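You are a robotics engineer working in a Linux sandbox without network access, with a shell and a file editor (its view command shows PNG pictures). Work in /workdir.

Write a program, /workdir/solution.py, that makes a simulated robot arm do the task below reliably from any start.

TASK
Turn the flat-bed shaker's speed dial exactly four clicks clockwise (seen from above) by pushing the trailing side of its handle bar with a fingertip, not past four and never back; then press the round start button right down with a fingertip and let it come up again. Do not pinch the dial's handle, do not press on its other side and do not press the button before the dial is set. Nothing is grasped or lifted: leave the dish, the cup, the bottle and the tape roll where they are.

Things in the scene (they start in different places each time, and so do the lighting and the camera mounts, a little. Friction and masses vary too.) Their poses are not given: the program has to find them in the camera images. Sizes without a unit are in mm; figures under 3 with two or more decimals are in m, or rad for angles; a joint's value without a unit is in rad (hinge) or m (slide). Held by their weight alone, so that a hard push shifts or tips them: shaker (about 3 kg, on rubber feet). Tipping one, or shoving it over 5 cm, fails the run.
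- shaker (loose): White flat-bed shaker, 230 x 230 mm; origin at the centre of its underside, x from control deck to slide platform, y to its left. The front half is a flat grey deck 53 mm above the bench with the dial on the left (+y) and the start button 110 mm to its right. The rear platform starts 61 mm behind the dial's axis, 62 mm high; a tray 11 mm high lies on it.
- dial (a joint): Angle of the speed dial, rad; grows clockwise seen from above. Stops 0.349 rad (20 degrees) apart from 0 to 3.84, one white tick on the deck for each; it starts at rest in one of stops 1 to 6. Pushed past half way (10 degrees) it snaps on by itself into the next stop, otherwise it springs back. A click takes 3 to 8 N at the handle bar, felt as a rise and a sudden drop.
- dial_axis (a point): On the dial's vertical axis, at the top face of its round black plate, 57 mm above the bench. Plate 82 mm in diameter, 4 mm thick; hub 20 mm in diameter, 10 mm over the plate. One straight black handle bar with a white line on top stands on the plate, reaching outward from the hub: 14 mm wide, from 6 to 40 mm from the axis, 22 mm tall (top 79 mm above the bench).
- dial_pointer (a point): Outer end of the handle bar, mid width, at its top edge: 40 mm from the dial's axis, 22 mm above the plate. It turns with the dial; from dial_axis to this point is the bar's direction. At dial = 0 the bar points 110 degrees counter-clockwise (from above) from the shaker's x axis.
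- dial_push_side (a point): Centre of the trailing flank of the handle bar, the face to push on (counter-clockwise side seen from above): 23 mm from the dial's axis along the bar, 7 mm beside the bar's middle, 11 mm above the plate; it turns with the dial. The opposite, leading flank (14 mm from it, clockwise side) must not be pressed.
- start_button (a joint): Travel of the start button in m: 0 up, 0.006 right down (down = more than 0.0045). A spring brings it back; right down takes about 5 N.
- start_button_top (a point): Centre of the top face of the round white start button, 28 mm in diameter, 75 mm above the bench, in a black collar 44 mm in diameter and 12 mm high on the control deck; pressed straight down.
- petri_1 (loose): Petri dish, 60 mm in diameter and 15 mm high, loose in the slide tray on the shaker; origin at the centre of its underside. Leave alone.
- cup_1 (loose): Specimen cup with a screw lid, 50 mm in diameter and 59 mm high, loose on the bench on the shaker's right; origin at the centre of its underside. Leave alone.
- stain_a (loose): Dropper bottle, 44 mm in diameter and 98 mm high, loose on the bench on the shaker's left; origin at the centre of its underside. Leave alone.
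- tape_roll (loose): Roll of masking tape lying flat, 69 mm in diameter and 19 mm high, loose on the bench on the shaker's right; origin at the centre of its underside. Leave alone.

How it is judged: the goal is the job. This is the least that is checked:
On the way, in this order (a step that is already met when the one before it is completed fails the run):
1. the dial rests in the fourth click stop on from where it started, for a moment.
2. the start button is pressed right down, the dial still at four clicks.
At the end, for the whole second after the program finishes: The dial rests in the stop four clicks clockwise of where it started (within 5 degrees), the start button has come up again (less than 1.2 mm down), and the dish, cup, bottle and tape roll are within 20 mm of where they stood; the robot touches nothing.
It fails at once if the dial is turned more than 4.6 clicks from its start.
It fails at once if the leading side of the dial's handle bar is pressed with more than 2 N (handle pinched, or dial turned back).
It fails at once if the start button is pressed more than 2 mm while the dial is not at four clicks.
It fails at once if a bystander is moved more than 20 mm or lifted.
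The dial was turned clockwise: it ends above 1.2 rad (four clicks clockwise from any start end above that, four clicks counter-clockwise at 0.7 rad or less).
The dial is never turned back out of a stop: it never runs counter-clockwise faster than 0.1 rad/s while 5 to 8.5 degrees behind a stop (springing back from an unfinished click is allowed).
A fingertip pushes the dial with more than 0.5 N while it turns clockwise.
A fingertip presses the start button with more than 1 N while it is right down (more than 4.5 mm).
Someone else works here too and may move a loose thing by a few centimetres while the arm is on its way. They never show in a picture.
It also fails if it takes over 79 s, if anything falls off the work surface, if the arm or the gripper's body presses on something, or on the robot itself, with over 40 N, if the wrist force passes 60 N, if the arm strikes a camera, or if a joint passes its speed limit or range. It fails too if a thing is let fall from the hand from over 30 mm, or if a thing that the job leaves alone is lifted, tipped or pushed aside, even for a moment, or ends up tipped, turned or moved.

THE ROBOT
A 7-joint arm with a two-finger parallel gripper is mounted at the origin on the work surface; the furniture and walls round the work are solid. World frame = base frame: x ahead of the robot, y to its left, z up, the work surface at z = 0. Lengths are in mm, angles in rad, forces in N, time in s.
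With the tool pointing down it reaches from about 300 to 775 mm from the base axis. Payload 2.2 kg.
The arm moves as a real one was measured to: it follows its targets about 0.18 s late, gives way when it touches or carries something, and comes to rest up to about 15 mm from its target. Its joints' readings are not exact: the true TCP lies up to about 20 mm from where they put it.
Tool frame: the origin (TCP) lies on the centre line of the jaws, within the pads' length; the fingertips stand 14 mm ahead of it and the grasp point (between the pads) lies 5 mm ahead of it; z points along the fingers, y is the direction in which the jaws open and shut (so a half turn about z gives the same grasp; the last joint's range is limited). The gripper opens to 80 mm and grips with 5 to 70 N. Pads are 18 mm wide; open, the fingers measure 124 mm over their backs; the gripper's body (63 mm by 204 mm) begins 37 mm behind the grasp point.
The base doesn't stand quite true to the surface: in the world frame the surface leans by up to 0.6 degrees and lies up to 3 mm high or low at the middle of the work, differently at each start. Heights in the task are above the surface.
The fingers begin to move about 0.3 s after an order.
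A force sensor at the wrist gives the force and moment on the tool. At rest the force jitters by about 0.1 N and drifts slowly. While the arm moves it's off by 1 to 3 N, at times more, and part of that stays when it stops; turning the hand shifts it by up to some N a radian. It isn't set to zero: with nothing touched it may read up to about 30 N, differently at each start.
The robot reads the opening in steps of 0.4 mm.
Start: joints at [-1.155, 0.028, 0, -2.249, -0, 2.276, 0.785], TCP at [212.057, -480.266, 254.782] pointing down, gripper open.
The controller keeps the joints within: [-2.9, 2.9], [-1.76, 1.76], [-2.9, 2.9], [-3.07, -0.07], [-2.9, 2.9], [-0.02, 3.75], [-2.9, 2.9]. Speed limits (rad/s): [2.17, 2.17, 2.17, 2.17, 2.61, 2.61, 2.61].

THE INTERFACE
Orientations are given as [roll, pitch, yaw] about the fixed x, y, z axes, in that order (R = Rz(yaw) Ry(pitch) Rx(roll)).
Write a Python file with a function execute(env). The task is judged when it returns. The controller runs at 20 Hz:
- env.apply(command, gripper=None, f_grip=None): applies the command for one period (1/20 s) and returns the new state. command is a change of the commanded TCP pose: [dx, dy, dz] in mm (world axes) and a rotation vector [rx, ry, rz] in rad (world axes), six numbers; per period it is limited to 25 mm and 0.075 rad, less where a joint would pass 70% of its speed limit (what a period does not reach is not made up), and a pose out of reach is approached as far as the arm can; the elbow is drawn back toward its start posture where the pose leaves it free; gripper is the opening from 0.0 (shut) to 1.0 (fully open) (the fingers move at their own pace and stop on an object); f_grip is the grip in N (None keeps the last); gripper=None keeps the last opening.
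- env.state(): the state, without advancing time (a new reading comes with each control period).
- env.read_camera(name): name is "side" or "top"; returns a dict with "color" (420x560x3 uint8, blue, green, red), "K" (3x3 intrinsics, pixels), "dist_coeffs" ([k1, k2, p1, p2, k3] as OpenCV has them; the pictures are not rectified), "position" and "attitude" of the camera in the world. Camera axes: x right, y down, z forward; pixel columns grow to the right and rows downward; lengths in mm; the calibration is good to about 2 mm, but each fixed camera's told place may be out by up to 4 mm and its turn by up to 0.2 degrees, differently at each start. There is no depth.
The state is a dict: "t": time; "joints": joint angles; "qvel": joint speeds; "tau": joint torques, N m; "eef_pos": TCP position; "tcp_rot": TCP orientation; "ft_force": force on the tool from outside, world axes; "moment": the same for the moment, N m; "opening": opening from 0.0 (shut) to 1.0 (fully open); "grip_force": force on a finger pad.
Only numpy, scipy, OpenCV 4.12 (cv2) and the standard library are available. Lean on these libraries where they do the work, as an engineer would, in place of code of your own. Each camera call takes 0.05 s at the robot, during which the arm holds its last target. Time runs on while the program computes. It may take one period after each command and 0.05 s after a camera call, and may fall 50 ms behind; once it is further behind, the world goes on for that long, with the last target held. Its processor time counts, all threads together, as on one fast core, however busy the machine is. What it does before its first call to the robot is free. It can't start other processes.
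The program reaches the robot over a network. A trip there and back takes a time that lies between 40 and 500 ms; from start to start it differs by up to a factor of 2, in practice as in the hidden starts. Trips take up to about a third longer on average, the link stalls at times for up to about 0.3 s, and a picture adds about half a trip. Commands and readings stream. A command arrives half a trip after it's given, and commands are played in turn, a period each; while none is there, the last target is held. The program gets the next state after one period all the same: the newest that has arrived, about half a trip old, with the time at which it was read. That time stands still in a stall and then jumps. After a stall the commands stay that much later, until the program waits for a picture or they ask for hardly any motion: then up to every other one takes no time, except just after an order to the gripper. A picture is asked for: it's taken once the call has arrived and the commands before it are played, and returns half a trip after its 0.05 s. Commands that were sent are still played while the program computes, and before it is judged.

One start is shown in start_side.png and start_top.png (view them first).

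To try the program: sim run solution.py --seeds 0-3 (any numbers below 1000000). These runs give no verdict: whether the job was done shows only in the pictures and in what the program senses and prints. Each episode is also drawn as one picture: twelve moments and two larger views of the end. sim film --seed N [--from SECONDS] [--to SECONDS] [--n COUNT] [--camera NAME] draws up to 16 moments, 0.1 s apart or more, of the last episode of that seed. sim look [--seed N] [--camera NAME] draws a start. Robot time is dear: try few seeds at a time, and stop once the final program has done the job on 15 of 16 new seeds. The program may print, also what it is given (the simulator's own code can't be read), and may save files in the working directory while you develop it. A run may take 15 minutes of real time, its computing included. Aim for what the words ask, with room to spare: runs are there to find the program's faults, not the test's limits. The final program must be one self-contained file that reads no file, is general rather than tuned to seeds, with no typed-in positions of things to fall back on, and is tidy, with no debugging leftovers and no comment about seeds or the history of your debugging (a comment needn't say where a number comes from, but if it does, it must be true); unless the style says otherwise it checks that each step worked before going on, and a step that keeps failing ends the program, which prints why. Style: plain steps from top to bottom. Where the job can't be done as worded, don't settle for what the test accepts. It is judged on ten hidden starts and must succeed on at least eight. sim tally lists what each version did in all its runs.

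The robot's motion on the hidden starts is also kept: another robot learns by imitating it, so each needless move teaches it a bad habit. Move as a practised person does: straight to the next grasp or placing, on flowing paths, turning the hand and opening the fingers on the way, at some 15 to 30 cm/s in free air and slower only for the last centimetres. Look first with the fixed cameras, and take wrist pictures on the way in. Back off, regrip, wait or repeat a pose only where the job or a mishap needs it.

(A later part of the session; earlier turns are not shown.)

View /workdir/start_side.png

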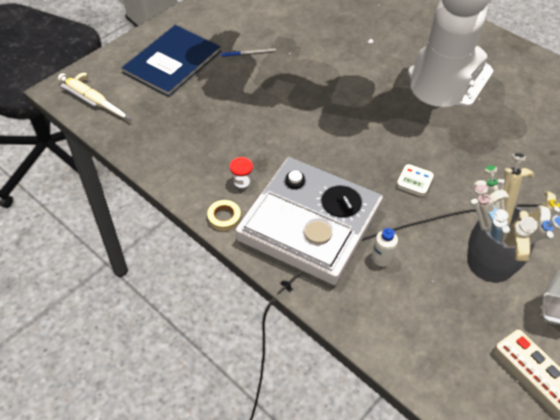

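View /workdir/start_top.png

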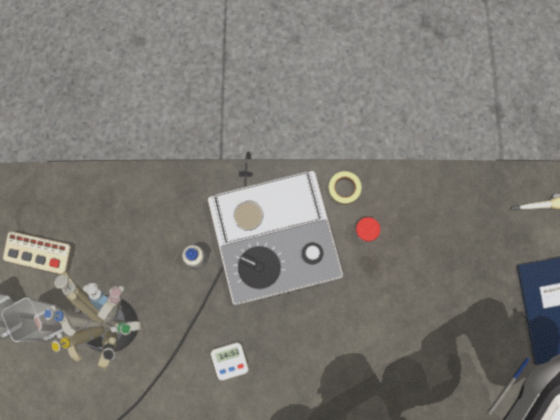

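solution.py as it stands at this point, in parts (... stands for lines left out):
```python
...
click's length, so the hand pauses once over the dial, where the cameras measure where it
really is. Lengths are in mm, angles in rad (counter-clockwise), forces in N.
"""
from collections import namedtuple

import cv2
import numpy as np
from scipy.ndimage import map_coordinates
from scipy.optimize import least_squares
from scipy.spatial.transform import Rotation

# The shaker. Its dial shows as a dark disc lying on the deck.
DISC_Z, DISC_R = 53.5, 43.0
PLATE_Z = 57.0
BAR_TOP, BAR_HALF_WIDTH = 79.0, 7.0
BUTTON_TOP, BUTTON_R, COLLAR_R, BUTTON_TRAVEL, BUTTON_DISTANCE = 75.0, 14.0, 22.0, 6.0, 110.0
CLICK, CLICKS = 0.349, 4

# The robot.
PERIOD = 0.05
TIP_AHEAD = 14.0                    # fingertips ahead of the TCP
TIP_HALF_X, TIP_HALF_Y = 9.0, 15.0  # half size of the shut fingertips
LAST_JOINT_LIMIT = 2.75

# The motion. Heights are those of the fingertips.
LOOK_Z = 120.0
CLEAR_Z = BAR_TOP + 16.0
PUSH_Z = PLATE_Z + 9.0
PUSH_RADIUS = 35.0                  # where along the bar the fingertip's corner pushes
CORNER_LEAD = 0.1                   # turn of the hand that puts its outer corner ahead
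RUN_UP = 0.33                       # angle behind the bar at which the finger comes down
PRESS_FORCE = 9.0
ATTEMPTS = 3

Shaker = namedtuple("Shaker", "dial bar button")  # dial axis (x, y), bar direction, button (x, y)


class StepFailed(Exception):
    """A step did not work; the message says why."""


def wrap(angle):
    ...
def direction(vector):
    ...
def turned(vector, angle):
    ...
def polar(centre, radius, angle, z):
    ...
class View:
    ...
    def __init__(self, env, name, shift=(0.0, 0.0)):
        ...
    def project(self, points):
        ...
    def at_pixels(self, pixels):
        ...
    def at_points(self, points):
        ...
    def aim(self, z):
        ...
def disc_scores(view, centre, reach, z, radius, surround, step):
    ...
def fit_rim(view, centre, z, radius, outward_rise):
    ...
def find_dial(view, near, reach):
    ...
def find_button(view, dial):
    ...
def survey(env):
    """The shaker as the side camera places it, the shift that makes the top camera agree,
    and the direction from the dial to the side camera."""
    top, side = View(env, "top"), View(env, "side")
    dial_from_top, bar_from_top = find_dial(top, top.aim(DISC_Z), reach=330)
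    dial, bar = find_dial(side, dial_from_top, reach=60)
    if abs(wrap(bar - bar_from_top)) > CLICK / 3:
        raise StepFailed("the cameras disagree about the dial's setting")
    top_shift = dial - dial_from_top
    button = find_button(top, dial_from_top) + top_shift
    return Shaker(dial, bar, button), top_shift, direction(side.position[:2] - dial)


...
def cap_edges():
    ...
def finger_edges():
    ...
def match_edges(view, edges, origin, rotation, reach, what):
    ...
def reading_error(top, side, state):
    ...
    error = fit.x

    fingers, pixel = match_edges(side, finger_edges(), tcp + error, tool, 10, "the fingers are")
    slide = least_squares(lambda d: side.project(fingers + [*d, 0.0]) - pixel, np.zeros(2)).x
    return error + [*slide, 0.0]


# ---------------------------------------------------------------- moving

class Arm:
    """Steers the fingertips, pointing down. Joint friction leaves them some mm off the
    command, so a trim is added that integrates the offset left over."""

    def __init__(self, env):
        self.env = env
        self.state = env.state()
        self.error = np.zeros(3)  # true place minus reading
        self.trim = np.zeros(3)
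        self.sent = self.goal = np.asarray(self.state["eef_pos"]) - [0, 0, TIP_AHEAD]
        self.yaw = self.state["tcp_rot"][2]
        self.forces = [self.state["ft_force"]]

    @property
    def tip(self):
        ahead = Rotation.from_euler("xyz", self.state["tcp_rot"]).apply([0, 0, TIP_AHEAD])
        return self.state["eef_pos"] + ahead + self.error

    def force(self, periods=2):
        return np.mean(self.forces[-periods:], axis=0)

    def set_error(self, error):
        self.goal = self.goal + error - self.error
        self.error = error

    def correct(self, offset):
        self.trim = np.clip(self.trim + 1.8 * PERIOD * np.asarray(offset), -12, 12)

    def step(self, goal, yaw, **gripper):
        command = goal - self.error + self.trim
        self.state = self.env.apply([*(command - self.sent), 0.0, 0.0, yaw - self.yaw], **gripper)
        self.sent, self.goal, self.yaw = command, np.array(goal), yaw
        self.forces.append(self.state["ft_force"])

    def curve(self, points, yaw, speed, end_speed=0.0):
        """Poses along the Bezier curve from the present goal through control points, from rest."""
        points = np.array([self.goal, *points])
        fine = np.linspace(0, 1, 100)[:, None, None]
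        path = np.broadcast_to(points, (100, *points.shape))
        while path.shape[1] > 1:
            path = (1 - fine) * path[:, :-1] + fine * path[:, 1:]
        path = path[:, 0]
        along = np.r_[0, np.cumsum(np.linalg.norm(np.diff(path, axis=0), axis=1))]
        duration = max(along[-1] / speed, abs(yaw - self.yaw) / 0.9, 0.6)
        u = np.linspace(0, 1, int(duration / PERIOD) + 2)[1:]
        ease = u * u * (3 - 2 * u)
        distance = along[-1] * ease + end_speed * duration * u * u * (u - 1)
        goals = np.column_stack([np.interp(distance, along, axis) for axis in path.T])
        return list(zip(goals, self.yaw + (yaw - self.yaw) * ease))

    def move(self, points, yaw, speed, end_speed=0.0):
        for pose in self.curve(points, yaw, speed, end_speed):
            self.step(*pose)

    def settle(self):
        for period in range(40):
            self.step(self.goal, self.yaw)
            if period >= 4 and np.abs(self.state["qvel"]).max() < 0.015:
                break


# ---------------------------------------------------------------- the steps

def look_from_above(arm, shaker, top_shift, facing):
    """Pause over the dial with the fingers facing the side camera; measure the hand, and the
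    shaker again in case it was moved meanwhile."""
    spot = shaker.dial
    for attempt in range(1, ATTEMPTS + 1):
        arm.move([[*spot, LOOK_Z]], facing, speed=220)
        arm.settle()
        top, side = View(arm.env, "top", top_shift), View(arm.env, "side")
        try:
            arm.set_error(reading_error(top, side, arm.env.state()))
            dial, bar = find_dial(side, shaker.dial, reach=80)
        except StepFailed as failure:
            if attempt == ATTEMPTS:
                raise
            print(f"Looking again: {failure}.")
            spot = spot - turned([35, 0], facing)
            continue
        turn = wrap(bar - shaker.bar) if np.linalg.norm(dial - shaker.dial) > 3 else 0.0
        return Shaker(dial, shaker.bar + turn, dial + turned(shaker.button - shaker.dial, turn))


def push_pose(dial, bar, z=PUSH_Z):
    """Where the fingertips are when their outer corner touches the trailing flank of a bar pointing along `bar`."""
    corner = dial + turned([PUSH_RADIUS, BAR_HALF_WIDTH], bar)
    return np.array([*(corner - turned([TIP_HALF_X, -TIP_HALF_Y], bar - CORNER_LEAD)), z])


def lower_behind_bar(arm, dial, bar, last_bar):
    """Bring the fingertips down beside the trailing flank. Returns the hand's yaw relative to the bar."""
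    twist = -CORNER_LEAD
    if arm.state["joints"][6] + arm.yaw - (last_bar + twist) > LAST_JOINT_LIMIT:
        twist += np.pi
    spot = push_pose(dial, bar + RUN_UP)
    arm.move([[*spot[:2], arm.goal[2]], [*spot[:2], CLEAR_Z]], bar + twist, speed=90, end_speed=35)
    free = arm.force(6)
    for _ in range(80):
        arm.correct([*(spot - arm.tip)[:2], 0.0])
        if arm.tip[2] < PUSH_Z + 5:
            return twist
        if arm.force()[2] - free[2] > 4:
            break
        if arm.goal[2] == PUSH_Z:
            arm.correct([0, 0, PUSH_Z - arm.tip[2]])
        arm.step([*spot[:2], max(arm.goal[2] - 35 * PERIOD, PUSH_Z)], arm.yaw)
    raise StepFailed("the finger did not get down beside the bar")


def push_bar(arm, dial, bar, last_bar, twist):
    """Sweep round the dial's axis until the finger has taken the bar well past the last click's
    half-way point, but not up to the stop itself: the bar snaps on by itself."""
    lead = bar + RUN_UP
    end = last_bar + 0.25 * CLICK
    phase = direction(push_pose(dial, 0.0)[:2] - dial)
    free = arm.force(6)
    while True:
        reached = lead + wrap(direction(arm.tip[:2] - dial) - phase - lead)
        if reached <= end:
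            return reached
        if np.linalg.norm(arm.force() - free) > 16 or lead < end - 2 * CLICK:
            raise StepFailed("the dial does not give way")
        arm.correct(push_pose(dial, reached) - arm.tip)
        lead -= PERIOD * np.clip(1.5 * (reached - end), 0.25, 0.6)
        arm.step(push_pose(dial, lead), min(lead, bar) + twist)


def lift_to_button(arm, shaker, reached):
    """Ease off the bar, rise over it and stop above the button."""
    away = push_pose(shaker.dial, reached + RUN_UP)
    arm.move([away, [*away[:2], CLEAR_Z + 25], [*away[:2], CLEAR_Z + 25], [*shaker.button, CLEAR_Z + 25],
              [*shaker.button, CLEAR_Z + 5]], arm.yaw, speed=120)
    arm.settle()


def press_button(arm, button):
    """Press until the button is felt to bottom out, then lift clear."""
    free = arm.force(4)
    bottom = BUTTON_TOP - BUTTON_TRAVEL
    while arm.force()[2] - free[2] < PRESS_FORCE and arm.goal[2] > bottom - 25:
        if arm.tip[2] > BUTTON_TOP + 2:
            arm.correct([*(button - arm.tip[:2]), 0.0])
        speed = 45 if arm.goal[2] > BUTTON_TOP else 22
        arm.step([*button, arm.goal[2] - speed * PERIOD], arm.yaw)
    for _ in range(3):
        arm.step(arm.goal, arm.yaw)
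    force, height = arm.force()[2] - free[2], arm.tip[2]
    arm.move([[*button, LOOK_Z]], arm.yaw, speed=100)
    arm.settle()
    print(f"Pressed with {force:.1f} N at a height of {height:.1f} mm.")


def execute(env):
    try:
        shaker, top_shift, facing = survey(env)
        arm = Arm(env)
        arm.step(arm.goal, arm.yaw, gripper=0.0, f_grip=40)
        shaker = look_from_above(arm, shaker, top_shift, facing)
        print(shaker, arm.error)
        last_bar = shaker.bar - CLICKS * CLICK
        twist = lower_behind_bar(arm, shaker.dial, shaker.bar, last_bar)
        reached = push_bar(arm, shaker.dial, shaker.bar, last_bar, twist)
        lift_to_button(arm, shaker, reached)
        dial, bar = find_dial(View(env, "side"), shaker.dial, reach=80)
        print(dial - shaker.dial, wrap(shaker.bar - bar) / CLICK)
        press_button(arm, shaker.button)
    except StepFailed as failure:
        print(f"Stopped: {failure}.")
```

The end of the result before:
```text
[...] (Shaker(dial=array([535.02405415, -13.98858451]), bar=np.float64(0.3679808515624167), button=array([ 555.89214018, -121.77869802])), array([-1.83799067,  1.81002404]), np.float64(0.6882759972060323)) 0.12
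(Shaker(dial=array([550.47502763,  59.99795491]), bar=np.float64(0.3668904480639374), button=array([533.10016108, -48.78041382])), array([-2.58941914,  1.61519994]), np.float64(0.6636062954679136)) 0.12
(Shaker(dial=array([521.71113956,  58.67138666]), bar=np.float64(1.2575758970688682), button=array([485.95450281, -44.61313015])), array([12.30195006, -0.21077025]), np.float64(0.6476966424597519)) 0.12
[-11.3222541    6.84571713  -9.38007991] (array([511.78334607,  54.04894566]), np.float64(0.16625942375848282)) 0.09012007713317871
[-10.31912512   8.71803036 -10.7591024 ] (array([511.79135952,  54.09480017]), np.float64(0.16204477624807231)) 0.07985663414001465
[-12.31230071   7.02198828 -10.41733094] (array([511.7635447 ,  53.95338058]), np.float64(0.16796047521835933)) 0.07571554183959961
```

```bash
cd /workdir; cat > go.sh <<'E'
cat solution.py devtail.py > dev.py; sim run dev.py --seeds $1
E
cat > show.py <<'E'
import pickle,sys,numpy as np,glob
from scipy.spatial.transform import Rotation
np.set_printoptions(precision=1,suppress=True,floatmode='fixed')
f=sys.argv[1]; f=f if '/' in f else sorted(glob.glob('data/r_*'))[int(f)]
shots,log=pickle.load(open(f,'rb')); f0=log[60]['st']['ft_force']; k=int(sys.argv[2]); fn=sys.argv[3:]
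for i,l in enumerate(log):
    s=l['st']; tip=s['eef_pos']+Rotation.from_euler('xyz',s['tcp_rot']).apply([0,0,14])+l['err']; x=''
    if 'reached' in l['loc'] and 'lead' in l['loc']: c=l['loc']; x='lead %.2f at %.2f'%((c['bar']-c['lead'])/.349,(c['bar']-c['reached'])/.349)
    if i>55 and i%k==0 and (not fn or l['fn'] in fn): print(i,'%.2f'%s['t'],l['fn'][:8],tip,tip-l['goal'],l['trim'],s['ft_force']-f0,'g%.1f'%s['grip_force'],x)
E
sh go.sh 0; python3 show.py -1 2
```

```text
seed 0: ran (18.26 s)
  peaks (forces smoothed over 0.04 s; joint_speed as a share of its limit): {'wrist_N': 12.47, 'joint_speed': 0.46}
  printed:
    Shaker(dial=array([511.87467286,  54.09314935]), bar=np.float64(0.16044833969188935), button=array([548.57676954, -49.68609216])) [-11.06009213   6.41027006 -10.25276452]
    [-0.03233702 -0.09345314] 3.965591175633781
    Pressed with 9.8 N at a height of 70.0 mm.
    data/r_9223288511.pkl
seed 0 drawn, picture: /workdir/pics/film_14_0.png
1 run
56 3.16 move [492.5  40.0 128.2] [-19.1 -13.6   8.1] [0.0 0.0 0.0] [-0.2  0.9 -0.3] g0.0 
58 3.26 settle [498.2  49.9 125.5] [-13.7  -4.3   5.5] [0.0 0.0 0.0] [0.9 1.2 0.5] g0.0 
60 3.36 settle [502.2  55.7 123.4] [-9.6  1.5  3.4] [0.0 0.0 0.0] [0.0 0.0 0.0] g0.0 
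62 3.46 settle [504.5  57.6 122.0] [-7.4  3.4  2.0] [0.0 0.0 0.0] [-0.1  0.9  0.7] g0.0 
64 3.56 settle [505.6  57.1 121.3] [-6.2  2.9  1.3] [0.0 0.0 0.0] [0.1 0.1 0.1] g0.0 
66 3.66 settle [506.1  55.9 121.2] [-5.7  1.8  1.2] [0.0 0.0 0.0] [-0.1  0.1 -0.1] g0.0 
68 3.76 settle [506.4  55.2 121.0] [-5.4  1.0  1.0] [0.0 0.0 0.0] [0.1 0.4 0.3] g0.0 
70 3.86 settle [506.6  54.8 120.8] [-5.3  0.7  0.8] [0.0 0.0 0.0] [-0.1  0.1  0.4] g0.0 
72 3.96 settle [506.7  54.6 120.6] [-5.2  0.5  0.6] [0.0 0.0 0.0] [-0.2  0.5  0.4] g0.0 
74 4.06 settle [506.8  54.4 120.3] [-5.1  0.3  0.3] [0.0 0.0 0.0] [-0.1  0.6  0.7] g0.0 
76 4.16 settle [506.9  54.2 120.2] [-5.0 -0.0  0.2] [0.0 0.0 0.0] [0.0 0.2 0.4] g0.0 
78 4.26 settle [507.0  53.9 120.0] [-4.9 -0.3 -0.0] [0.0 0.0 0.0] [0.4 0.2 0.6] g0.0 
80 4.36 settle [507.1  53.7 119.8] [-4.8 -0.5 -0.2] [0.0 0.0 0.0] [-0.0  0.4 -0.1] g0.0 
82 4.46 settle [507.1  53.6 119.7] [-4.7 -0.5 -0.3] [0.0 0.0 0.0] [0.1 0.4 0.0] g0.0 
84 4.56 settle [507.2  53.6 119.5] [-4.7 -0.6 -0.5] [0.0 0.0 0.0] [0.1 0.5 0.2] g0.0 
86 4.66 settle [507.2  53.6 119.4] [-4.6 -0.6 -0.6] [0.0 0.0 0.0] [-0.0  0.2  0.3] g0.0 
88 4.76 settle [507.3  53.6 119.3] [-4.6 -0.6 -0.7] [0.0 0.0 0.0] [-0.1  0.2  0.3] g0.0 
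90 4.86 settle [507.3  53.6 119.2] [-4.5 -0.5 -0.8] [0.0 0.0 0.0] [-0.1  0.2  0.2] g0.0 
92 4.96 settle [507.4  53.7 119.1] [-4.5 -0.5 -0.9] [0.0 0.0 0.0] [-0.1  0.4  0.2] g0.0 
94 5.06 settle [507.4  53.7 119.0] [-4.4 -0.5 -1.0] [0.0 0.0 0.0] [-0.1  0.2  0.1] g0.0 
96 5.16 settle [507.5  53.7 118.9] [-4.4 -0.5 -1.1] [0.0 0.0 0.0] [-0.4  0.1  0.1] g0.0 
98 5.60 move [496.5  60.2 108.4] [-4.7 -0.8 -1.3] [0.0 0.0 0.0] [-0.2  0.1  0.3] g0.0 
100 5.70 move [496.5  60.2 108.4] [-7.6 -3.9 -1.3] [0.0 0.0 0.0] [-0.2  0.2  0.4] g0.0 
102 5.80 move [496.7  60.2 108.5] [-12.3  -9.3  -0.7] [0.0 0.0 0.0] [-0.2  0.3  0.3] g0.0 
104 5.90 move [498.1  60.5 109.3] [-16.9 -15.3   1.4] [0.0 0.0 0.0] [-0.4 -1.2  1.1] g0.0 
106 6.00 move [501.2  62.9 110.8] [-19.5 -19.2   5.7] [0.0 0.0 0.0] [0.8 0.9 1.1] g0.0 
108 6.10 move [505.9  68.1 111.6] [-18.7 -18.2  11.6] [0.0 0.0 0.0] [0.3 1.2 1.3] g0.0 
110 6.20 move [510.9  74.9 110.5] [-14.5 -12.3  15.5] [0.0 0.0 0.0] [-0.0  0.8  1.2] g0.0 
112 6.30 lower_be [515.0  81.3 107.1] [-10.4  -5.9  15.6] [2.4 1.9 0.0] [-0.7  0.4  0.9] g0.0 
114 6.40 lower_be [517.2  85.2 101.7] [-8.2 -2.0 13.7] [4.1 2.8 0.0] [ 0.0  1.6 -0.1] g0.0 
116 6.50 lower_be [518.8  87.0  96.4] [-6.7 -0.2 11.9] [5.6 3.0 0.0] [-0.8  1.2  0.0] g0.0 
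118 6.60 lower_be [520.5  87.6  92.2] [-5.0  0.4 11.2] [6.7 3.0 0.0] [0.1 1.1 0.3] g0.0 
120 6.70 lower_be [522.1  87.6  88.8] [-3.3  0.4 11.3] [7.5 2.9 0.0] [1.3 1.7 0.8] g0.0 
122 6.80 lower_be [523.7  87.4  85.6] [-1.7  0.2 11.6] [8.0 2.8 0.0] [-0.1  1.4  0.3] g0.0 
124 6.90 lower_be [524.8  87.3  82.4] [-0.6  0.1 11.9] [8.3 2.8 0.0] [0.1 1.5 1.7] g0.0 
126 7.00 lower_be [525.6  87.2  79.0] [ 0.2  0.0 12.0] [8.3 2.8 0.0] [0.2 1.6 0.4] g0.0 
128 7.10 lower_be [526.1  87.2  75.5] [0.7 0.0 9.5] [ 8.3  2.8 -1.0] [0.4 1.9 1.0] g0.0 
130 7.20 lower_be [526.3  87.3  72.0] [0.9 0.1 6.0] [ 8.1  2.8 -2.6] [0.3 1.9 0.4] g0.0 
132 7.30 push_bar [526.4  87.4  68.9] [-0.0  0.6  2.9] [ 8.0  2.7 -3.5] [0.4 1.2 0.1] g0.0 lead -0.86 at -0.88
134 7.40 push_bar [526.4  87.4  66.7] [-1.9  1.6  0.7] [ 7.9  2.6 -3.9] [0.3 1.5 0.8] g0.0 lead -0.69 at -0.88
136 7.50 push_bar [526.8  87.3  65.3] [-3.5  2.5 -0.7] [ 7.9  2.5 -3.9] [0.4 1.6 0.4] g0.0 lead -0.52 at -0.88
138 7.60 push_bar [528.0  86.8  64.9] [-4.1  3.1 -1.1] [ 7.8  2.4 -3.8] [0.6 1.9 0.0] g0.0 lead -0.34 at -0.81
140 7.70 push_bar [529.9  85.8  64.9] [-3.9  3.4 -1.1] [ 7.8  2.3 -3.6] [ 0.4  2.0 -0.0] g0.0 lead -0.17 at -0.67
142 7.80 push_bar [531.9  84.7  65.1] [-3.5  3.7 -0.9] [ 7.7  2.2 -3.4] [0.5 2.0 0.4] g0.0 lead 0.00 at -0.49
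144 7.90 push_bar [533.9  83.7  65.2] [-3.1  4.1 -0.8] [ 7.6  2.1 -3.2] [0.5 2.1 0.8] g0.0 lead 0.17 at -0.31
146 8.00 push_bar [535.8  82.5  65.3] [-2.7  4.4 -0.7] [ 7.5  1.9 -3.1] [-0.2  1.7  0.5] g0.0 lead 0.34 at -0.14
148 8.10 push_bar [537.4  80.7  65.3] [-2.5  4.3 -0.7] [ 7.3  1.7 -3.0] [-1.0  4.3  1.1] g1.7 lead 0.52 at 0.05
150 8.20 push_bar [538.1  81.1  65.2] [-3.1  6.4 -0.8] [ 7.2  1.6 -2.8] [-1.9  4.1  1.4] g1.2 lead 0.69 at 0.14
152 8.30 push_bar [538.9  81.3  65.4] [-3.4  8.4 -0.6] [ 6.9  1.3 -2.7] [-0.4  4.4  0.9] g1.5 lead 0.86 at 0.16
154 8.40 push_bar [539.9  81.2  65.3] [-3.5 10.2 -0.7] [ 6.6  0.9 -2.6] [-0.8  5.3  1.5] g1.8 lead 1.03 at 0.21
156 8.50 push_bar [541.2  80.5  65.4] [-3.2 11.5 -0.6] [ 6.1  0.5 -2.5] [-0.0  5.5  0.5] g1.5 lead 1.20 at 0.28
158 8.60 push_bar [542.8  78.0  65.5] [-2.4 10.9 -0.5] [ 5.6  0.1 -2.4] [ 1.6  3.3 -0.5] g0.8 lead 1.38 at 0.43
160 8.70 push_bar [544.6  73.0  65.5] [-1.3  7.9 -0.5] [ 5.2 -0.2 -2.3] [0.8 1.6 0.9] g0.0 lead 1.55 at 0.73
162 8.80 push_bar [545.6  68.9  65.4] [-0.9  5.9 -0.6] [ 4.9 -0.4 -2.2] [ 2.0  5.3 -0.1] g1.5 lead 1.72 at 1.16
164 8.90 push_bar [546.4  68.2  65.5] [-0.6  7.2 -0.5] [ 4.7 -0.5 -2.1] [ 2.3  4.2 -0.6] g1.2 lead 1.89 at 1.30
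166 9.00 push_bar [547.4  66.7  65.5] [ 0.0  7.9 -0.5] [ 4.5 -0.6 -2.0] [2.2 3.5 0.6] g0.8 lead 2.06 at 1.39
168 9.10 push_bar [547.9  63.4  65.5] [ 0.4  6.8 -0.5] [ 4.1 -0.7 -1.9] [0.9 2.5 0.2] g0.1 lead 2.23 at 1.57
170 9.20 push_bar [548.0  58.8  65.4] [ 0.3  4.2 -0.6] [ 3.9 -0.7 -1.8] [ 1.8  2.6 -0.1] g0.7 lead 2.41 at 1.89
172 9.30 push_bar [548.4  57.9  65.6] [ 0.8  5.5 -0.4] [ 3.8 -0.7 -1.7] [ 4.1  4.6 -1.7] g1.3 lead 2.58 at 2.15
174 9.40 push_bar [549.3  57.6  65.6] [ 1.8  7.4 -0.4] [ 3.6 -0.8 -1.6] [ 4.0  5.4 -0.7] g1.8 lead 2.75 at 2.15
176 9.50 push_bar [550.1  57.1  65.6] [ 3.0  9.0 -0.4] [ 3.3 -0.8 -1.6] [ 5.1  6.1 -1.3] g2.0 lead 2.92 at 2.19
178 9.60 push_bar [550.6  55.4  65.6] [ 3.9  9.4 -0.4] [ 2.8 -0.8 -1.5] [5.8 4.2 0.1] g1.4 lead 3.09 at 2.26
180 9.70 push_bar [550.6  52.0  65.5] [ 4.5  8.1 -0.5] [ 2.2 -0.8 -1.4] [ 2.6  4.2 -0.3] g0.4 lead 3.27 at 2.46
182 9.80 push_bar [550.3  47.4  65.4] [ 4.8  5.4 -0.6] [ 1.7 -0.8 -1.3] [2.4 2.9 0.8] g0.0 lead 3.43 at 2.75
184 9.90 push_bar [550.3  43.0  65.4] [ 5.3  2.2 -0.6] [ 1.1 -0.7 -1.2] [ 2.2  5.1 -0.3] g1.1 lead 3.54 at 3.10
186 10.00 push_bar [550.4  42.5  65.6] [ 5.7  2.5 -0.4] [ 0.3 -0.5 -1.1] [ 6.2  4.1 -1.5] g1.5 lead 3.61 at 3.27
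188 10.10 push_bar [550.5  41.5  65.7] [ 6.2  2.5 -0.3] [-0.5 -0.2 -1.1] [ 7.6  3.9 -1.3] g1.7 lead 3.68 at 3.31
190 10.20 push_bar [550.6  40.7  65.8] [ 6.7  2.4 -0.2] [-1.3  0.1 -1.0] [ 5.9  3.9 -2.0] g1.4 lead 3.75 at 3.37
192 10.30 push_bar [550.7  40.0  65.8] [ 7.1  2.5 -0.2] [-2.2  0.4 -1.0] [ 6.3  3.0 -1.0] g1.3 lead 3.83 at 3.42
194 10.40 push_bar [550.7  39.4  65.8] [ 7.6  2.7 -0.2] [-3.2  0.7 -1.0] [ 5.7  3.6 -0.8] g1.2 lead 3.90 at 3.46
196 10.50 push_bar [550.6  38.8  65.7] [ 7.9  2.9 -0.3] [-4.2  1.1 -0.9] [6.1 2.6 0.0] g1.1 lead 3.97 at 3.49
198 10.60 push_bar [550.2  37.8  65.5] [ 8.0  2.6 -0.5] [-5.1  1.5 -0.9] [6.0 1.9 1.0] g1.0 lead 4.04 at 3.56
200 10.70 push_bar [549.7  36.8  65.1] [ 7.9  2.4 -0.9] [-6.1  1.9 -0.7] [5.6 2.0 2.6] g0.7 lead 4.11 at 3.64
202 10.80 push_bar [548.0  36.4  63.9] [ 6.7  2.7 -2.1] [-7.0  2.3 -0.5] [3.0 1.7 1.1] g0.1 lead 4.18 at 3.71
204 10.90 move [544.6  35.9  61.6] [ 2.4 -0.2 -5.0] [-7.0  2.3 -0.5] [ 3.8  2.2 -0.1] g0.0 
206 11.00 move [543.5  35.6  61.0] [ -0.6  -5.4 -10.9] [-7.0  2.3 -0.5] [ 5.2  1.7 -0.0] g0.6 
208 11.10 move [543.7  35.8  61.5] [ -1.9  -8.2 -21.2] [-7.0  2.3 -0.5] [ 3.8  1.5 -0.3] g0.3 
210 11.20 move [544.3  37.6  63.0] [ -2.4  -4.7 -33.9] [-7.0  2.3 -0.5] [ 2.5  2.7 -0.8] g0.0 
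212 11.30 move [545.1  41.5  68.2] [ -2.3   9.9 -40.5] [-7.0  2.3 -0.5] [ 2.6  2.0 -0.1] g0.0 
214 11.40 move [545.8  44.2  78.4] [ -1.9  29.0 -35.5] [-7.0  2.3 -0.5] [ 3.4  2.3 -1.0] g0.0 
216 11.50 move [546.9  42.7  91.9] [ -1.1  44.7 -23.1] [-7.0  2.3 -0.5] [ 3.3  3.3 -1.5] g0.0 
218 11.60 move [548.2  33.3 103.9] [-0.0 51.6 -9.9] [-7.0  2.3 -0.5] [2.7 3.4 1.4] g0.0 
220 11.70 move [549.0  17.1 110.9] [ 0.6 49.5 -0.3] [-7.0  2.3 -0.5] [3.0 2.1 1.9] g0.0 
222 11.80 move [549.0  -1.8 112.4] [ 0.5 41.4  5.0] [-7.0  2.3 -0.5] [3.5 2.3 0.7] g0.0 
224 11.90 move [547.5 -19.4 111.8] [-1.0 29.6  9.1] [-7.0  2.3 -0.5] [4.2 1.3 0.3] g0.0 
226 12.00 move [545.7 -33.2 110.4] [-2.9 16.5 10.4] [-7.0  2.3 -0.5] [ 3.7  0.9 -0.2] g0.0 
228 12.10 settle [543.9 -42.5 107.7] [-4.7  7.2  7.7] [-7.0  2.3 -0.5] [3.4 1.7 0.2] g0.0 
230 12.20 settle [542.2 -46.6 104.4] [-6.3  3.1  4.4] [-7.0  2.3 -0.5] [3.4 1.5 0.7] g0.0 
232 12.30 settle [541.6 -46.4 101.9] [-7.0  3.3  1.9] [-7.0  2.3 -0.5] [3.0 2.6 0.0] g0.0 
234 12.40 settle [541.6 -44.8 101.0] [-7.0  4.9  1.0] [-7.0  2.3 -0.5] [ 2.7  2.7 -0.0] g0.0 
236 12.50 settle [541.8 -43.6 100.9] [-6.8  6.1  0.9] [-7.0  2.3 -0.5] [3.7 2.9 0.4] g0.0 
238 12.60 settle [541.8 -43.3 100.8] [-6.8  6.4  0.8] [-7.0  2.3 -0.5] [3.8 2.7 0.6] g0.0 
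240 12.70 settle [541.8 -43.6 100.7] [-6.8  6.1  0.7] [-7.0  2.3 -0.5] [3.5 2.4 0.4] g0.0 
242 12.80 settle [541.7 -44.0 100.6] [-6.8  5.7  0.6] [-7.0  2.3 -0.5] [3.7 2.8 0.4] g0.0 
244 12.90 settle [541.7 -44.1 100.6] [-6.9  5.6  0.6] [-7.0  2.3 -0.5] [3.7 2.6 0.4] g0.0 
246 13.00 settle [541.7 -44.2 100.5] [-6.9  5.4  0.5] [-7.0  2.3 -0.5] [3.8 2.3 0.5] g0.0 
248 13.10 settle [541.7 -44.3 100.4] [-6.9  5.4  0.4] [-7.0  2.3 -0.5] [3.8 2.6 0.4] g0.0 
250 13.20 settle [541.7 -44.3 100.3] [-6.9  5.4  0.3] [-7.0  2.3 -0.5] [3.7 2.5 0.7] g0.0 
252 13.30 settle [541.7 -44.3 100.3] [-6.9  5.4  0.3] [-7.0  2.3 -0.5] [3.6 2.2 0.3] g0.0 
254 13.40 settle [541.7 -44.3 100.2] [-6.9  5.4  0.2] [-7.0  2.3 -0.5] [3.3 2.3 0.5] g0.0 
256 13.50 settle [541.7 -44.4 100.2] [-6.9  5.3  0.2] [-7.0  2.3 -0.5] [3.1 2.5 0.5] g0.0 
258 13.60 settle [541.7 -44.4 100.1] [-6.9  5.3  0.1] [-7.0  2.3 -0.5] [3.2 2.4 0.4] g0.0 
260 13.70 settle [541.7 -44.5 100.1] [-6.9  5.2  0.1] [-7.0  2.3 -0.5] [3.3 2.3 0.4] g0.0 
262 13.80 settle [541.7 -44.5 100.0] [-6.9  5.2  0.0] [-7.0  2.3 -0.5] [3.3 2.2 0.5] g0.0 
264 13.90 settle [541.7 -44.5 100.0] [-6.9  5.2 -0.0] [-7.0  2.3 -0.5] [3.2 2.4 0.6] g0.0 
266 14.00 settle [541.7 -44.6 100.0] [-6.9  5.1 -0.0] [-7.0  2.3 -0.5] [3.2 2.6 0.7] g0.0 
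268 14.28 press_bu [541.6 -44.7  99.9] [-6.9  5.0  4.4] [-5.8  1.4 -0.5] [3.1 2.5 0.5] g0.0 
270 14.38 press_bu [541.7 -44.7  99.9] [-6.9  4.9  8.9] [-4.5  0.5 -0.5] [3.1 2.5 0.7] g0.0 
272 14.47 press_bu [541.9 -44.9  99.3] [-6.7  4.7 12.8] [-3.3 -0.3 -0.5] [3.3 2.5 0.9] g0.0 
274 14.57 press_bu [542.0 -45.6  96.8] [-6.6  4.1 14.8] [-2.1 -1.2 -0.5] [3.3 2.2 0.8] g0.0 
276 14.68 press_bu [541.8 -46.4  92.5] [-6.8  3.3 15.0] [-0.9 -1.9 -0.5] [3.5 2.8 0.4] g0.0 
278 14.78 press_bu [541.5 -47.3  87.3] [-7.1  2.4 14.3] [ 0.3 -2.4 -0.5] [3.7 2.4 1.4] g0.0 
280 14.88 press_bu [541.2 -47.9  82.2] [-7.4  1.8 11.4] [ 1.6 -2.8 -0.5] [ 3.5  1.7 -0.2] g0.0 
282 14.97 press_bu [540.9 -48.4  77.3] [-7.7  1.2  8.7] [ 2.9 -3.1 -0.5] [2.8 2.8 0.2] g0.0 
284 15.07 press_bu [541.0 -48.5  74.1] [-7.5  1.2  7.7] [ 3.6 -3.2 -0.5] [1.3 2.6 3.2] g1.3 
286 15.18 press_bu [541.1 -48.6  73.0] [-7.5  1.1  8.8] [ 3.6 -3.2 -0.5] [0.0 2.9 3.9] g1.6 
288 15.28 press_bu [541.1 -48.6  72.5] [-7.5  1.1 10.5] [ 3.6 -3.2 -0.5] [0.4 2.7 4.1] g1.8 
290 15.38 press_bu [541.1 -48.6  71.8] [-7.5  1.1 12.0] [ 3.6 -3.2 -0.5] [0.4 2.5 4.5] g1.9 
292 15.47 press_bu [541.1 -48.5  70.7] [-7.5  1.2 13.1] [ 3.6 -3.2 -0.5] [-0.0  2.8  4.9] g2.3 
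294 15.57 press_bu [541.2 -48.6  70.0] [-7.4  1.1 14.6] [ 3.6 -3.2 -0.5] [-3.2  2.9 10.0] g4.5 
296 15.68 press_bu [541.2 -48.6  70.0] [-7.4  1.1 15.7] [ 3.6 -3.2 -0.5] [-2.7  3.0 10.2] g4.9 
298 15.78 press_bu [541.2 -48.6  70.0] [-7.4  1.1 15.7] [ 3.6 -3.2 -0.5] [-2.7  3.2 10.4] g5.1 
300 15.88 move [541.2 -48.6  69.9] [-7.4  1.0 12.0] [ 3.6 -3.2 -0.5] [-2.8  3.2 10.8] g5.2 
302 15.97 move [541.1 -48.6  69.9] [-7.4  1.1  2.6] [ 3.6 -3.2 -0.5] [-2.8  3.4 11.0] g5.3 
304 16.07 move [541.2 -48.6  70.0] [ -7.3   1.1 -10.2] [ 3.6 -3.2 -0.5] [-3.7  3.4 10.5] g5.1 
306 16.18 move [541.5 -48.7  70.3] [ -7.1   1.0 -23.8] [ 3.6 -3.2 -0.5] [-1.9  3.2  4.7] g2.4 
308 16.27 move [543.0 -49.0  72.9] [ -5.6   0.7 -34.0] [ 3.6 -3.2 -0.5] [0.2 2.4 2.5] g1.6 
310 16.38 move [546.6 -49.5  80.4] [ -1.9   0.2 -36.0] [ 3.6 -3.2 -0.5] [ 2.8  1.7 -0.3] g0.0 
312 16.48 move [550.5 -50.0  91.0] [  1.9  -0.3 -29.0] [ 3.6 -3.2 -0.5] [3.5 2.6 0.1] g0.0 
314 16.57 settle [552.5 -50.2 102.5] [  3.9  -0.5 -17.5] [ 3.6 -3.2 -0.5] [3.1 2.1 0.5] g0.0 
316 16.68 settle [553.1 -50.3 111.6] [ 4.5 -0.6 -8.4] [ 3.6 -3.2 -0.5] [3.1 2.9 1.5] g0.0 
318 16.77 settle [553.1 -50.3 116.0] [ 4.5 -0.7 -4.0] [ 3.6 -3.2 -0.5] [3.1 2.5 0.9] g0.0 
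320 16.88 settle [553.0 -50.4 116.6] [ 4.4 -0.7 -3.4] [ 3.6 -3.2 -0.5] [ 3.5  2.3 -0.1] g0.0
```

```bash
cd /workdir; cat > fric.py <<'E'
import pickle,glob,numpy as np
from scipy.spatial.transform import Rotation
np.set_printoptions(precision=4,suppress=True,linewidth=150)
def jac(q):
    a=[0,0,0,82.5,-82.5,0,88];d=[333,0,316,0,384,0,0];al=np.pi/2*np.array([0,-1,1,1,-1,1,1]);R=np.eye(3);p=np.zeros(3);Z=[];P=[]
    for i in range(7):
        p=p+R@[a[i],-np.sin(al[i])*d[i],np.cos(al[i])*d[i]];R=R@Rotation.from_euler('XZ',[al[i],q[i]]).as_matrix();Z.append(R[:,2]);P.append(p)
    Z=np.array(Z);P=np.array(P);t=p+205.6*R[:,2]
    return np.vstack([np.cross(Z,t-P).T,Z.T])
def load():
    shots,log,c,b=pickle.load(open(sorted(glob.glob('data/e_*'))[0],'rb'))
    yield [(p,Rotation.from_rotvec(r),s) for p,r,s in log]
    for f in sorted(glob.glob('data/r_*')):
        shots,log=pickle.load(open(f,'rb')); s=shots[0]['state']; p=s['eef_pos'].copy(); R=Rotation.from_euler('xyz',s['tcp_rot']); o=[]
        for l in log: p=p+l['c'][:3]; R=Rotation.from_rotvec(l['c'][3:])*R; o.append((p,R,l['st']))
        yield o
if __name__=='__main__':
  for L in load():
   for lag in(4,5,6):
    A=[];B=[];s=np.zeros(7);qp=L[0][2]['joints']
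    for i in range(8,len(L)):
        st=L[i][2];q=st['joints'];s=np.clip(s+(q-qp)/.001,-1,1);qp=q
        if st['grip_force']>0 or np.abs(st['qvel']).max()>.15 or i<70: continue
        p,R,_=L[i-lag]; J=jac(q); W=np.array([1,1,1,200,200,200])
        e=np.r_[p-st['eef_pos'],(R*Rotation.from_euler('xyz',st['tcp_rot']).inv()).as_rotvec()]
        A.append(np.c_[J*s,J*st['qvel'],J[:,[0,1,3,5]]]*W[:,None]);B.append(e*W)
    A=np.vstack(A);B=np.concatenate(B);x=np.linalg.lstsq(A,B,rcond=None)[0]
    print(lag,'w',x[:7],'v',x[7:14],'b',x[14:],'\n rms',B.reshape(-1,6).std(0).round(1),(B-A@x).reshape(-1,6).std(0).round(1))
E
python3 fric.py
```

View /workdir/pics/film_14_0.png

```text
4 w [0.0035 0.0046 0.0037 0.006  0.0136 0.0027 0.015 ] v [0.1092 0.1889 0.1109 0.1659 0.1434 0.4241 0.2206] b [-0.0013 -0.0042 -0.0009 -0.0032] 
 rms [5.2 2.3 3.2 1.9 1.9 2.5] [3.3 1.3 2.6 1.7 1.9 1.5]
5 w [0.0037 0.0048 0.0038 0.0062 0.0141 0.0029 0.0156] v [0.0608 0.1304 0.0627 0.1102 0.0868 0.3654 0.1698] b [-0.0013 -0.0042 -0.0007 -0.0033] 
 rms [5.1 2.  3.  1.9 1.9 2.5] [3.2 1.3 2.6 1.7 1.9 1.4]
6 w [0.0037 0.005  0.0038 0.0065 0.0144 0.0031 0.0161] v [0.0115 0.0688 0.0158 0.0517 0.0321 0.3047 0.1189] b [-0.0013 -0.0041 -0.0007 -0.0034] 
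 rms [4.9 1.8 2.8 1.9 1.9 2.4] [3.2 1.2 2.6 1.7 1.9 1.3]
4 w [ 0.0029  0.0015 -0.001   0.0023  0.0047  0.0027  0.0154] v [0.0239 0.1456 0.057  0.1805 0.1191 0.3024 0.1473] b [-0.0015  0.005   0.0068 -0.0001] 
 rms [3.6 2.3 3.2 1.9 1.2 3.4] [1.8 0.7 1.4 1.1 1.6 1.3]
5 w [ 0.0027  0.0015 -0.0013  0.0025  0.005   0.0034  0.0156] v [-0.0012  0.0947  0.0348  0.1295  0.0836  0.2332  0.1308] b [-0.0014  0.0049  0.0066 -0.0004] 
 rms [3.5 2.2 2.2 1.9 1.2 3.4] [1.8 0.7 1.4 1.1 1.6 1.3]
6 w [ 0.0021  0.0017 -0.002   0.0027  0.0048  0.0044  0.0158] v [-0.0313  0.0406  0.0079  0.0768  0.0706  0.1597  0.1118] b [-0.0014  0.0047  0.0064 -0.0009] 
 rms [3.4 2.2 1.4 1.9 1.2 3.4] [1.8 0.7 1.5 1.  1.6 1.3]
```

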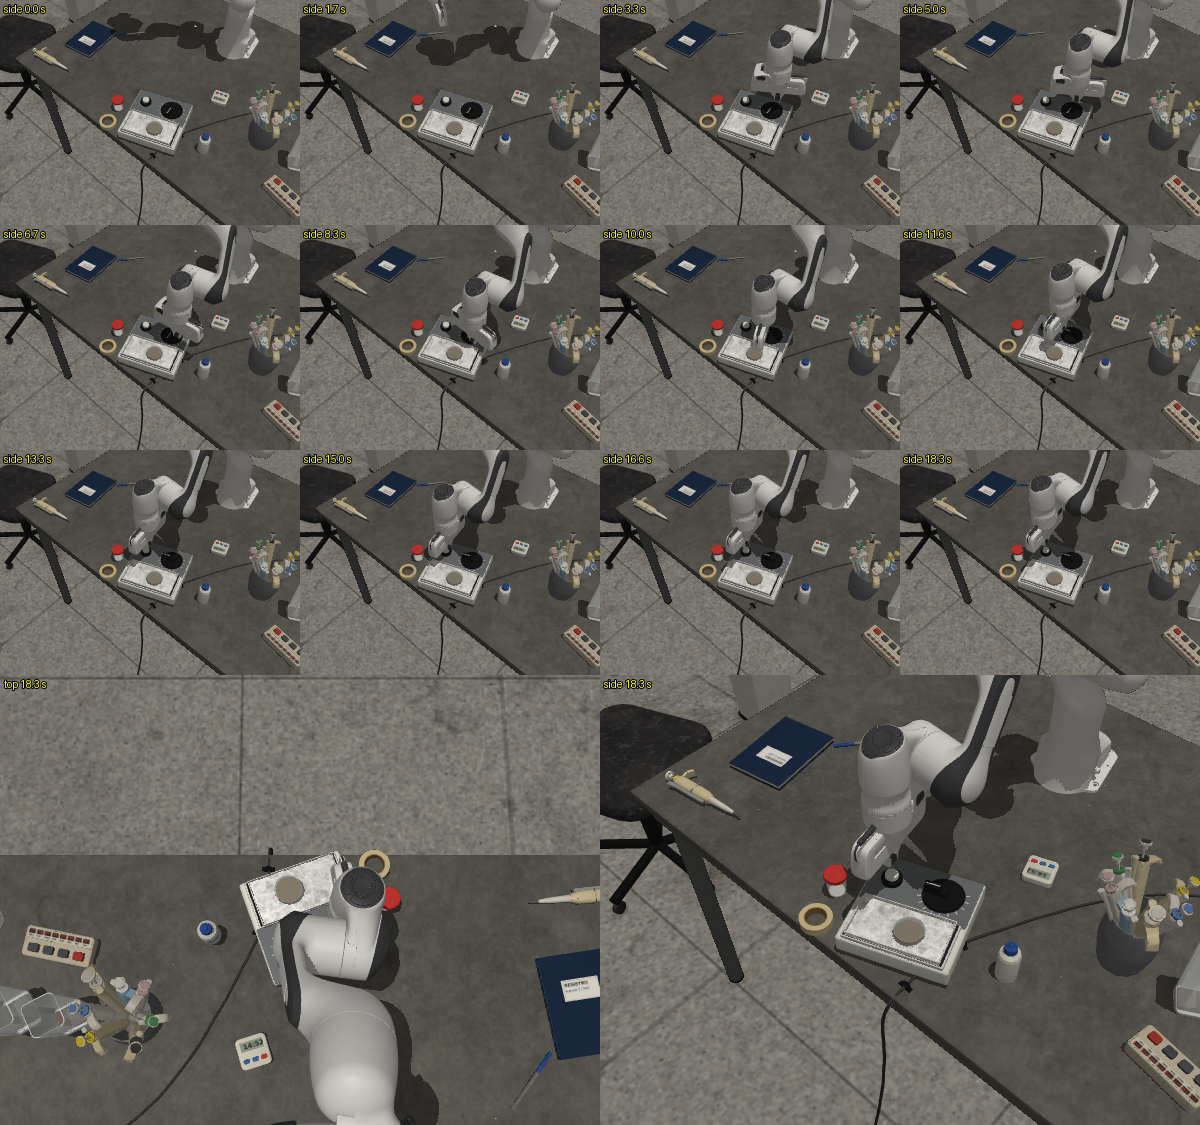

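```bash
cd /workdir; python3 - <<'E'
s=open('solution.py').read()
s=s[:s.index('# ---------------------------------------------------------------- moving')]
s=s.replace("BAR_TOP, BAR_HALF_WIDTH = 79.0, 7.0","BAR_TOP, BAR_LENGTH, BAR_HALF_WIDTH = 79.0, 40.0, 7.0")
s=s.replace("LAST_JOINT_LIMIT = 2.75\n","""LAST_JOINT_LIMIT = 2.75
# Joint friction: what the command must be ahead by (x, y, z) when going along +x and along +y.
FRICTION_LEAD = np.array([[4.5, 0.0, -2.0], [0.0, 2.5, 0.0]])
""")
s=s.replace("PUSH_Z = PLATE_Z + 9.0","PUSH_Z = PLATE_Z + 10.0")
s=s.replace("""Shaker = namedtuple("Shaker", "dial bar button")  # dial axis (x, y), bar direction, button (x, y)""",
"""# Dial axis (x, y), the bar's direction now and four clicks on from its start, button (x, y).
Shaker = namedtuple("Shaker", "dial bar set_bar button")""")
s=s.replace("Shaker(dial, bar, button), top_shift","Shaker(dial, bar, bar - CLICKS * CLICK, button), top_shift")
s+='''# ---------------------------------------------------------------- moving

class Arm:
    """Steers the fingertips, pointing down. Joint friction holds them some mm short of the
    command, so the command leads in the direction of travel and a trim takes up the rest."""

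    def __init__(self, env):
        self.env = env
        self.states = [env.state()]
        self.error = np.zeros(3)    # true place minus reading
        self.trim = np.zeros(3)
        self.heading = np.zeros(2)  # latest sense of travel along x and y, -1 to 1
        self.sent = self.goal = np.asarray(self.state["eef_pos"]) - [0, 0, TIP_AHEAD]
        self.yaw = self.state["tcp_rot"][2]

    @property
    def state(self):
        return self.states[-1]

    @property
    def tip(self):
        ahead = Rotation.from_euler("xyz", self.state["tcp_rot"]).apply([0, 0, TIP_AHEAD])
        return self.state["eef_pos"] + ahead + self.error

    def force(self, periods=2):
        return np.mean([state["ft_force"] for state in self.states[-periods:]], axis=0)

    def set_error(self, error):
        self.goal = self.goal + error - self.error
        self.error = error

    def correct(self, offset):
        self.trim = np.clip(self.trim + 1.8 * PERIOD * np.asarray(offset), -12, 12)

    def step(self, goal, yaw):
        """One control period towards a pose, with the fingers shut."""
        goal = np.array(goal, float)
        self.heading = np.clip(self.heading + np.clip(goal - self.goal, -0.4, 0.4)[:2], -1, 1)
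        command = goal - self.error + self.heading @ FRICTION_LEAD + self.trim
        fingers = {"gripper": 0.0, "f_grip": 40.0} if len(self.states) == 1 else {}
        self.states.append(self.env.apply([*(command - self.sent), 0.0, 0.0, yaw - self.yaw], **fingers))
        self.sent, self.goal, self.yaw = command, goal, yaw

    def move(self, points, yaw, speed, end_speed=0.0):
        """Follow the Bezier curve from the present goal over the control points, turning on the way."""
        curve = BPoly(np.array([self.goal, *points])[:, None], [0, 1])(np.linspace(0, 1, 100))
        along = np.r_[0, np.cumsum(np.linalg.norm(np.diff(curve, axis=0), axis=1))]
        start_yaw = self.yaw
        duration = max(along[-1] / speed, abs(yaw - start_yaw) / 0.9, 0.6)
        for u in np.linspace(0, 1, int(duration / PERIOD) + 2)[1:]:
            ease = u * u * (3 - 2 * u)
            distance = along[-1] * ease + end_speed * duration * u * u * (u - 1)
            self.step([np.interp(distance, along, axis) for axis in curve.T], start_yaw + (yaw - start_yaw) * ease)

    def settle(self):
        """Hold the goal until the hand has all but stopped."""
        for period in range(30):
            self.step(self.goal, self.yaw)
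            before, now = self.states[-3], self.state
            moved = np.linalg.norm(np.subtract(now["eef_pos"], before["eef_pos"]))
            if period >= 5 and moved < 8.0 * (now["t"] - before["t"]):
                break


# ---------------------------------------------------------------- the steps

def updated(shaker, dial, bar):
    """The shaker as seen again. If it has been moved, the bar tells how far it was turned."""
    turn = wrap(bar - shaker.bar) if np.linalg.norm(dial - shaker.dial) > 4 else 0.0
    return Shaker(dial, shaker.bar + wrap(bar - shaker.bar), shaker.set_bar + turn,
                  dial + turned(shaker.button - shaker.dial, turn))


def look_from_above(arm, shaker, top_shift, facing):
    """Pause over the dial with the fingers facing the side camera; measure the hand, and the
    shaker again in case it was moved meanwhile."""
    spot = shaker.dial
    for _ in range(ATTEMPTS):
        arm.move([[*spot, LOOK_Z]], facing, speed=220)
        arm.settle()
        top, side = View(arm.env, "top", top_shift), View(arm.env, "side")
        try:
            arm.set_error(reading_error(top, side, arm.env.state()))
        except StepFailed as failure:
            print(f"Looking again, nearer the camera: {failure}.")
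            spot = spot + turned([25, 0], facing)
            continue
        try:
            return updated(shaker, *find_dial(side, shaker.dial, reach=80))
        except StepFailed as failure:
            print(f"Looking again, further back: {failure}.")
            spot = spot - turned([40, 0], facing)
    raise StepFailed("the hand and the dial could not be seen together")


def push_pose(dial, bar):
    """Where the fingertips are when their outer corner touches the trailing flank of a bar pointing along `bar`."""
    corner = dial + turned([PUSH_RADIUS, BAR_HALF_WIDTH], bar)
    return np.array([*(corner - turned([TIP_HALF_X, -TIP_HALF_Y], bar - CORNER_LEAD)), PUSH_Z])


def bar_at_finger(arm, dial, flip):
    """Direction of a bar whose trailing flank just touches the finger where it is now."""
    yaw = arm.state["tcp_rot"][2] - flip
    face = np.array([turned([x, -TIP_HALF_Y], yaw) for x in np.linspace(-TIP_HALF_X, TIP_HALF_X, 7)])
    face += arm.tip[:2] - dial
    radius = np.linalg.norm(face, axis=1)
    bars = wrap(direction(face.T) - np.arcsin(BAR_HALF_WIDTH / np.maximum(radius, BAR_HALF_WIDTH)))
    if radius.min() > BAR_LENGTH:
        raise StepFailed("the finger has slid off the end of the bar")
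    return bars[radius <= BAR_LENGTH].min()


def hand_flip(arm, shaker):
    """Half a turn of the hand if the last joint could not otherwise follow the bar to its end."""
    last_joint = arm.state["joints"][6] + arm.yaw - (shaker.set_bar - CORNER_LEAD)
    return np.pi if last_joint > LAST_JOINT_LIMIT else 0.0


def lower_behind_bar(arm, shaker, flip):
    """Bring the fingertips down a little behind the trailing flank; False if they meet something."""
    spot = push_pose(shaker.dial, shaker.bar + RUN_UP)[:2]
    arm.move([[*spot, arm.goal[2]], [*spot, CLEAR_Z]], shaker.bar - CORNER_LEAD + flip, speed=80, end_speed=35)
    forces = []
    for _ in range(60):
        forces.append(arm.force()[2])
        if forces[-1] - np.median(forces) > 5:
            break
        if arm.tip[2] < PUSH_Z + 5:
            return True
        arm.correct([*(spot - arm.tip[:2]), max(PUSH_Z - arm.tip[2], -5) if arm.goal[2] == PUSH_Z else 0.0])
        arm.step([*spot, max(arm.goal[2] - 35 * PERIOD, PUSH_Z)], arm.yaw)
    print("The finger met something on its way down.")
    return False


def push_bar(arm, shaker, flip, short_by):
    """Sweep round the dial's axis until the finger is `short_by` from the wanted stop, which is
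    past the point where the bar snaps on by itself. Returns where the finger got to."""
    lead = shaker.bar + RUN_UP
    end = shaker.set_bar + short_by
    free = arm.force(4)
    while True:
        reached = bar_at_finger(arm, shaker.dial, flip)
        if reached <= end:
            return reached
        if np.linalg.norm(arm.force() - free) > 18 or lead < end - 2 * CLICK:
            print("The dial does not give way.")
            return reached
        offset = push_pose(shaker.dial, reached) - arm.tip
        outward = np.array([np.cos(reached), np.sin(reached), 0.0])
        arm.correct((offset @ outward) * outward + [0, 0, offset[2]])
        lead -= PERIOD * np.clip(1.3 * (reached - end), 0.22, 0.55)
        arm.step(push_pose(shaker.dial, lead), np.clip(lead, shaker.set_bar, shaker.bar) - CORNER_LEAD + flip)


def lift_to_button(arm, shaker, reached):
    """Ease off the bar, rise over it and stop above the button."""
    away = push_pose(shaker.dial, reached + RUN_UP)
    above = [*away[:2], CLEAR_Z + 25]
    arm.move([away, above, above, [*shaker.button, CLEAR_Z + 25], [*shaker.button, CLEAR_Z + 8]],
             arm.yaw, speed=120)
    for _ in range(4):
        arm.step(arm.goal, arm.yaw)


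def set_dial(arm, shaker, top_shift, facing):
    """Push the dial on until the side camera shows it in the fourth stop; ends above the button."""
    short_by = 0.3 * CLICK
    for _ in range(ATTEMPTS):
        shaker = look_from_above(arm, shaker, top_shift, facing)
        flip = hand_flip(arm, shaker)
        if not lower_behind_bar(arm, shaker, flip):
            arm.move([[*arm.goal[:2], LOOK_Z]], arm.yaw, speed=100)
            continue
        reached = push_bar(arm, shaker, flip, short_by)
        lift_to_button(arm, shaker, reached)
        try:
            dial, bar = find_dial(View(arm.env, "side"), shaker.dial, reach=80)
        except StepFailed as failure:
            print(f"Checking the dial from above: {failure}.")
            dial, bar, _, _ = look_from_above(arm, shaker, top_shift, facing)
        left = wrap(bar - shaker.set_bar) / CLICK
        shaker = updated(shaker._replace(bar=shaker.set_bar + round(left) * CLICK), dial, bar)
        print(f"The dial stands {CLICKS - left:.2f} clicks from its start.")
        if round(left) == 0:
            return shaker
        if left < 0:
            raise StepFailed("the dial went past four clicks and must not be turned back")
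        short_by -= 0.2 * CLICK
    raise StepFailed("the dial could not be set")


def press_button(arm, button):
    """Press down until the force rises well over the spring's, then lift clear.
    True if the finger felt the button travel and stop at about the right height."""
    bottom = BUTTON_TOP - BUTTON_TRAVEL
    if np.linalg.norm(arm.goal[:2] - button) > 3:
        arm.move([[*button, LOOK_Z], [*button, CLEAR_Z + 8]], arm.yaw, speed=150)
    free = arm.force(4)[2]
    touched = None
    while arm.force()[2] - free < PRESS_FORCE and arm.goal[2] > bottom - 30:
        if arm.force(1)[2] - free < 1.5:
            touched = arm.tip[2]
            arm.correct([*(button - arm.tip[:2]), 0.0])
        arm.step([*button, arm.goal[2] - PERIOD * (40 if arm.goal[2] > BUTTON_TOP else 22)], arm.yaw)
    for _ in range(3):
        arm.step(arm.goal, arm.yaw)
    force, height = arm.force()[2] - free, arm.tip[2]
    arm.move([[*button, LOOK_Z]], arm.yaw, speed=100)
    arm.settle()
    print(f"The button stopped {height:.1f} mm above the bench, under {force:.1f} N.")
    return force > PRESS_FORCE - 2 and abs(height - bottom) < 7 and touched is not None and touched - height > 3


def execute(env):
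    try:
        shaker, top_shift, facing = survey(env)
        arm = Arm(env)
        shaker = set_dial(arm, shaker, top_shift, facing)
        for attempt in range(1, ATTEMPTS + 1):
            if press_button(arm, shaker.button):
                print("Done.")
                return
            if attempt < ATTEMPTS:
                shaker = look_from_above(arm, shaker, top_shift, facing)
        raise StepFailed("the button was not felt to go right down")
    except StepFailed as failure:
        print(f"Stopped: {failure}.")
'''
s=s.replace("from scipy.ndimage","from scipy.interpolate import BPoly\nfrom scipy.ndimage")
open('solution.py','w').write(s)
E
sed -i "s/c\['bar'\]/c['end']+3.7*.349/g; s/(c\['end'\]+3.7\*.349-/(c['end']+3.7*.349-/g" show.py
cat >> devtail.py <<'E'
_upd=updated
def updated(s,d,b):
    r=_upd(s,d,b); print('  seen: moved',(d-s.dial).round(1),'bar %.1f'%np.degrees(wrap(b-s.bar)),'at',d.round(),'bar %.0f'%np.degrees(b)); return r
_re=reading_error
def reading_error(*a):
    r=_re(*a); print('  error',r.round(1)); return r
E
sh go.sh 7,6,11; for i in -3 -2 -1; do python3 show.py $i 3; echo; done
```

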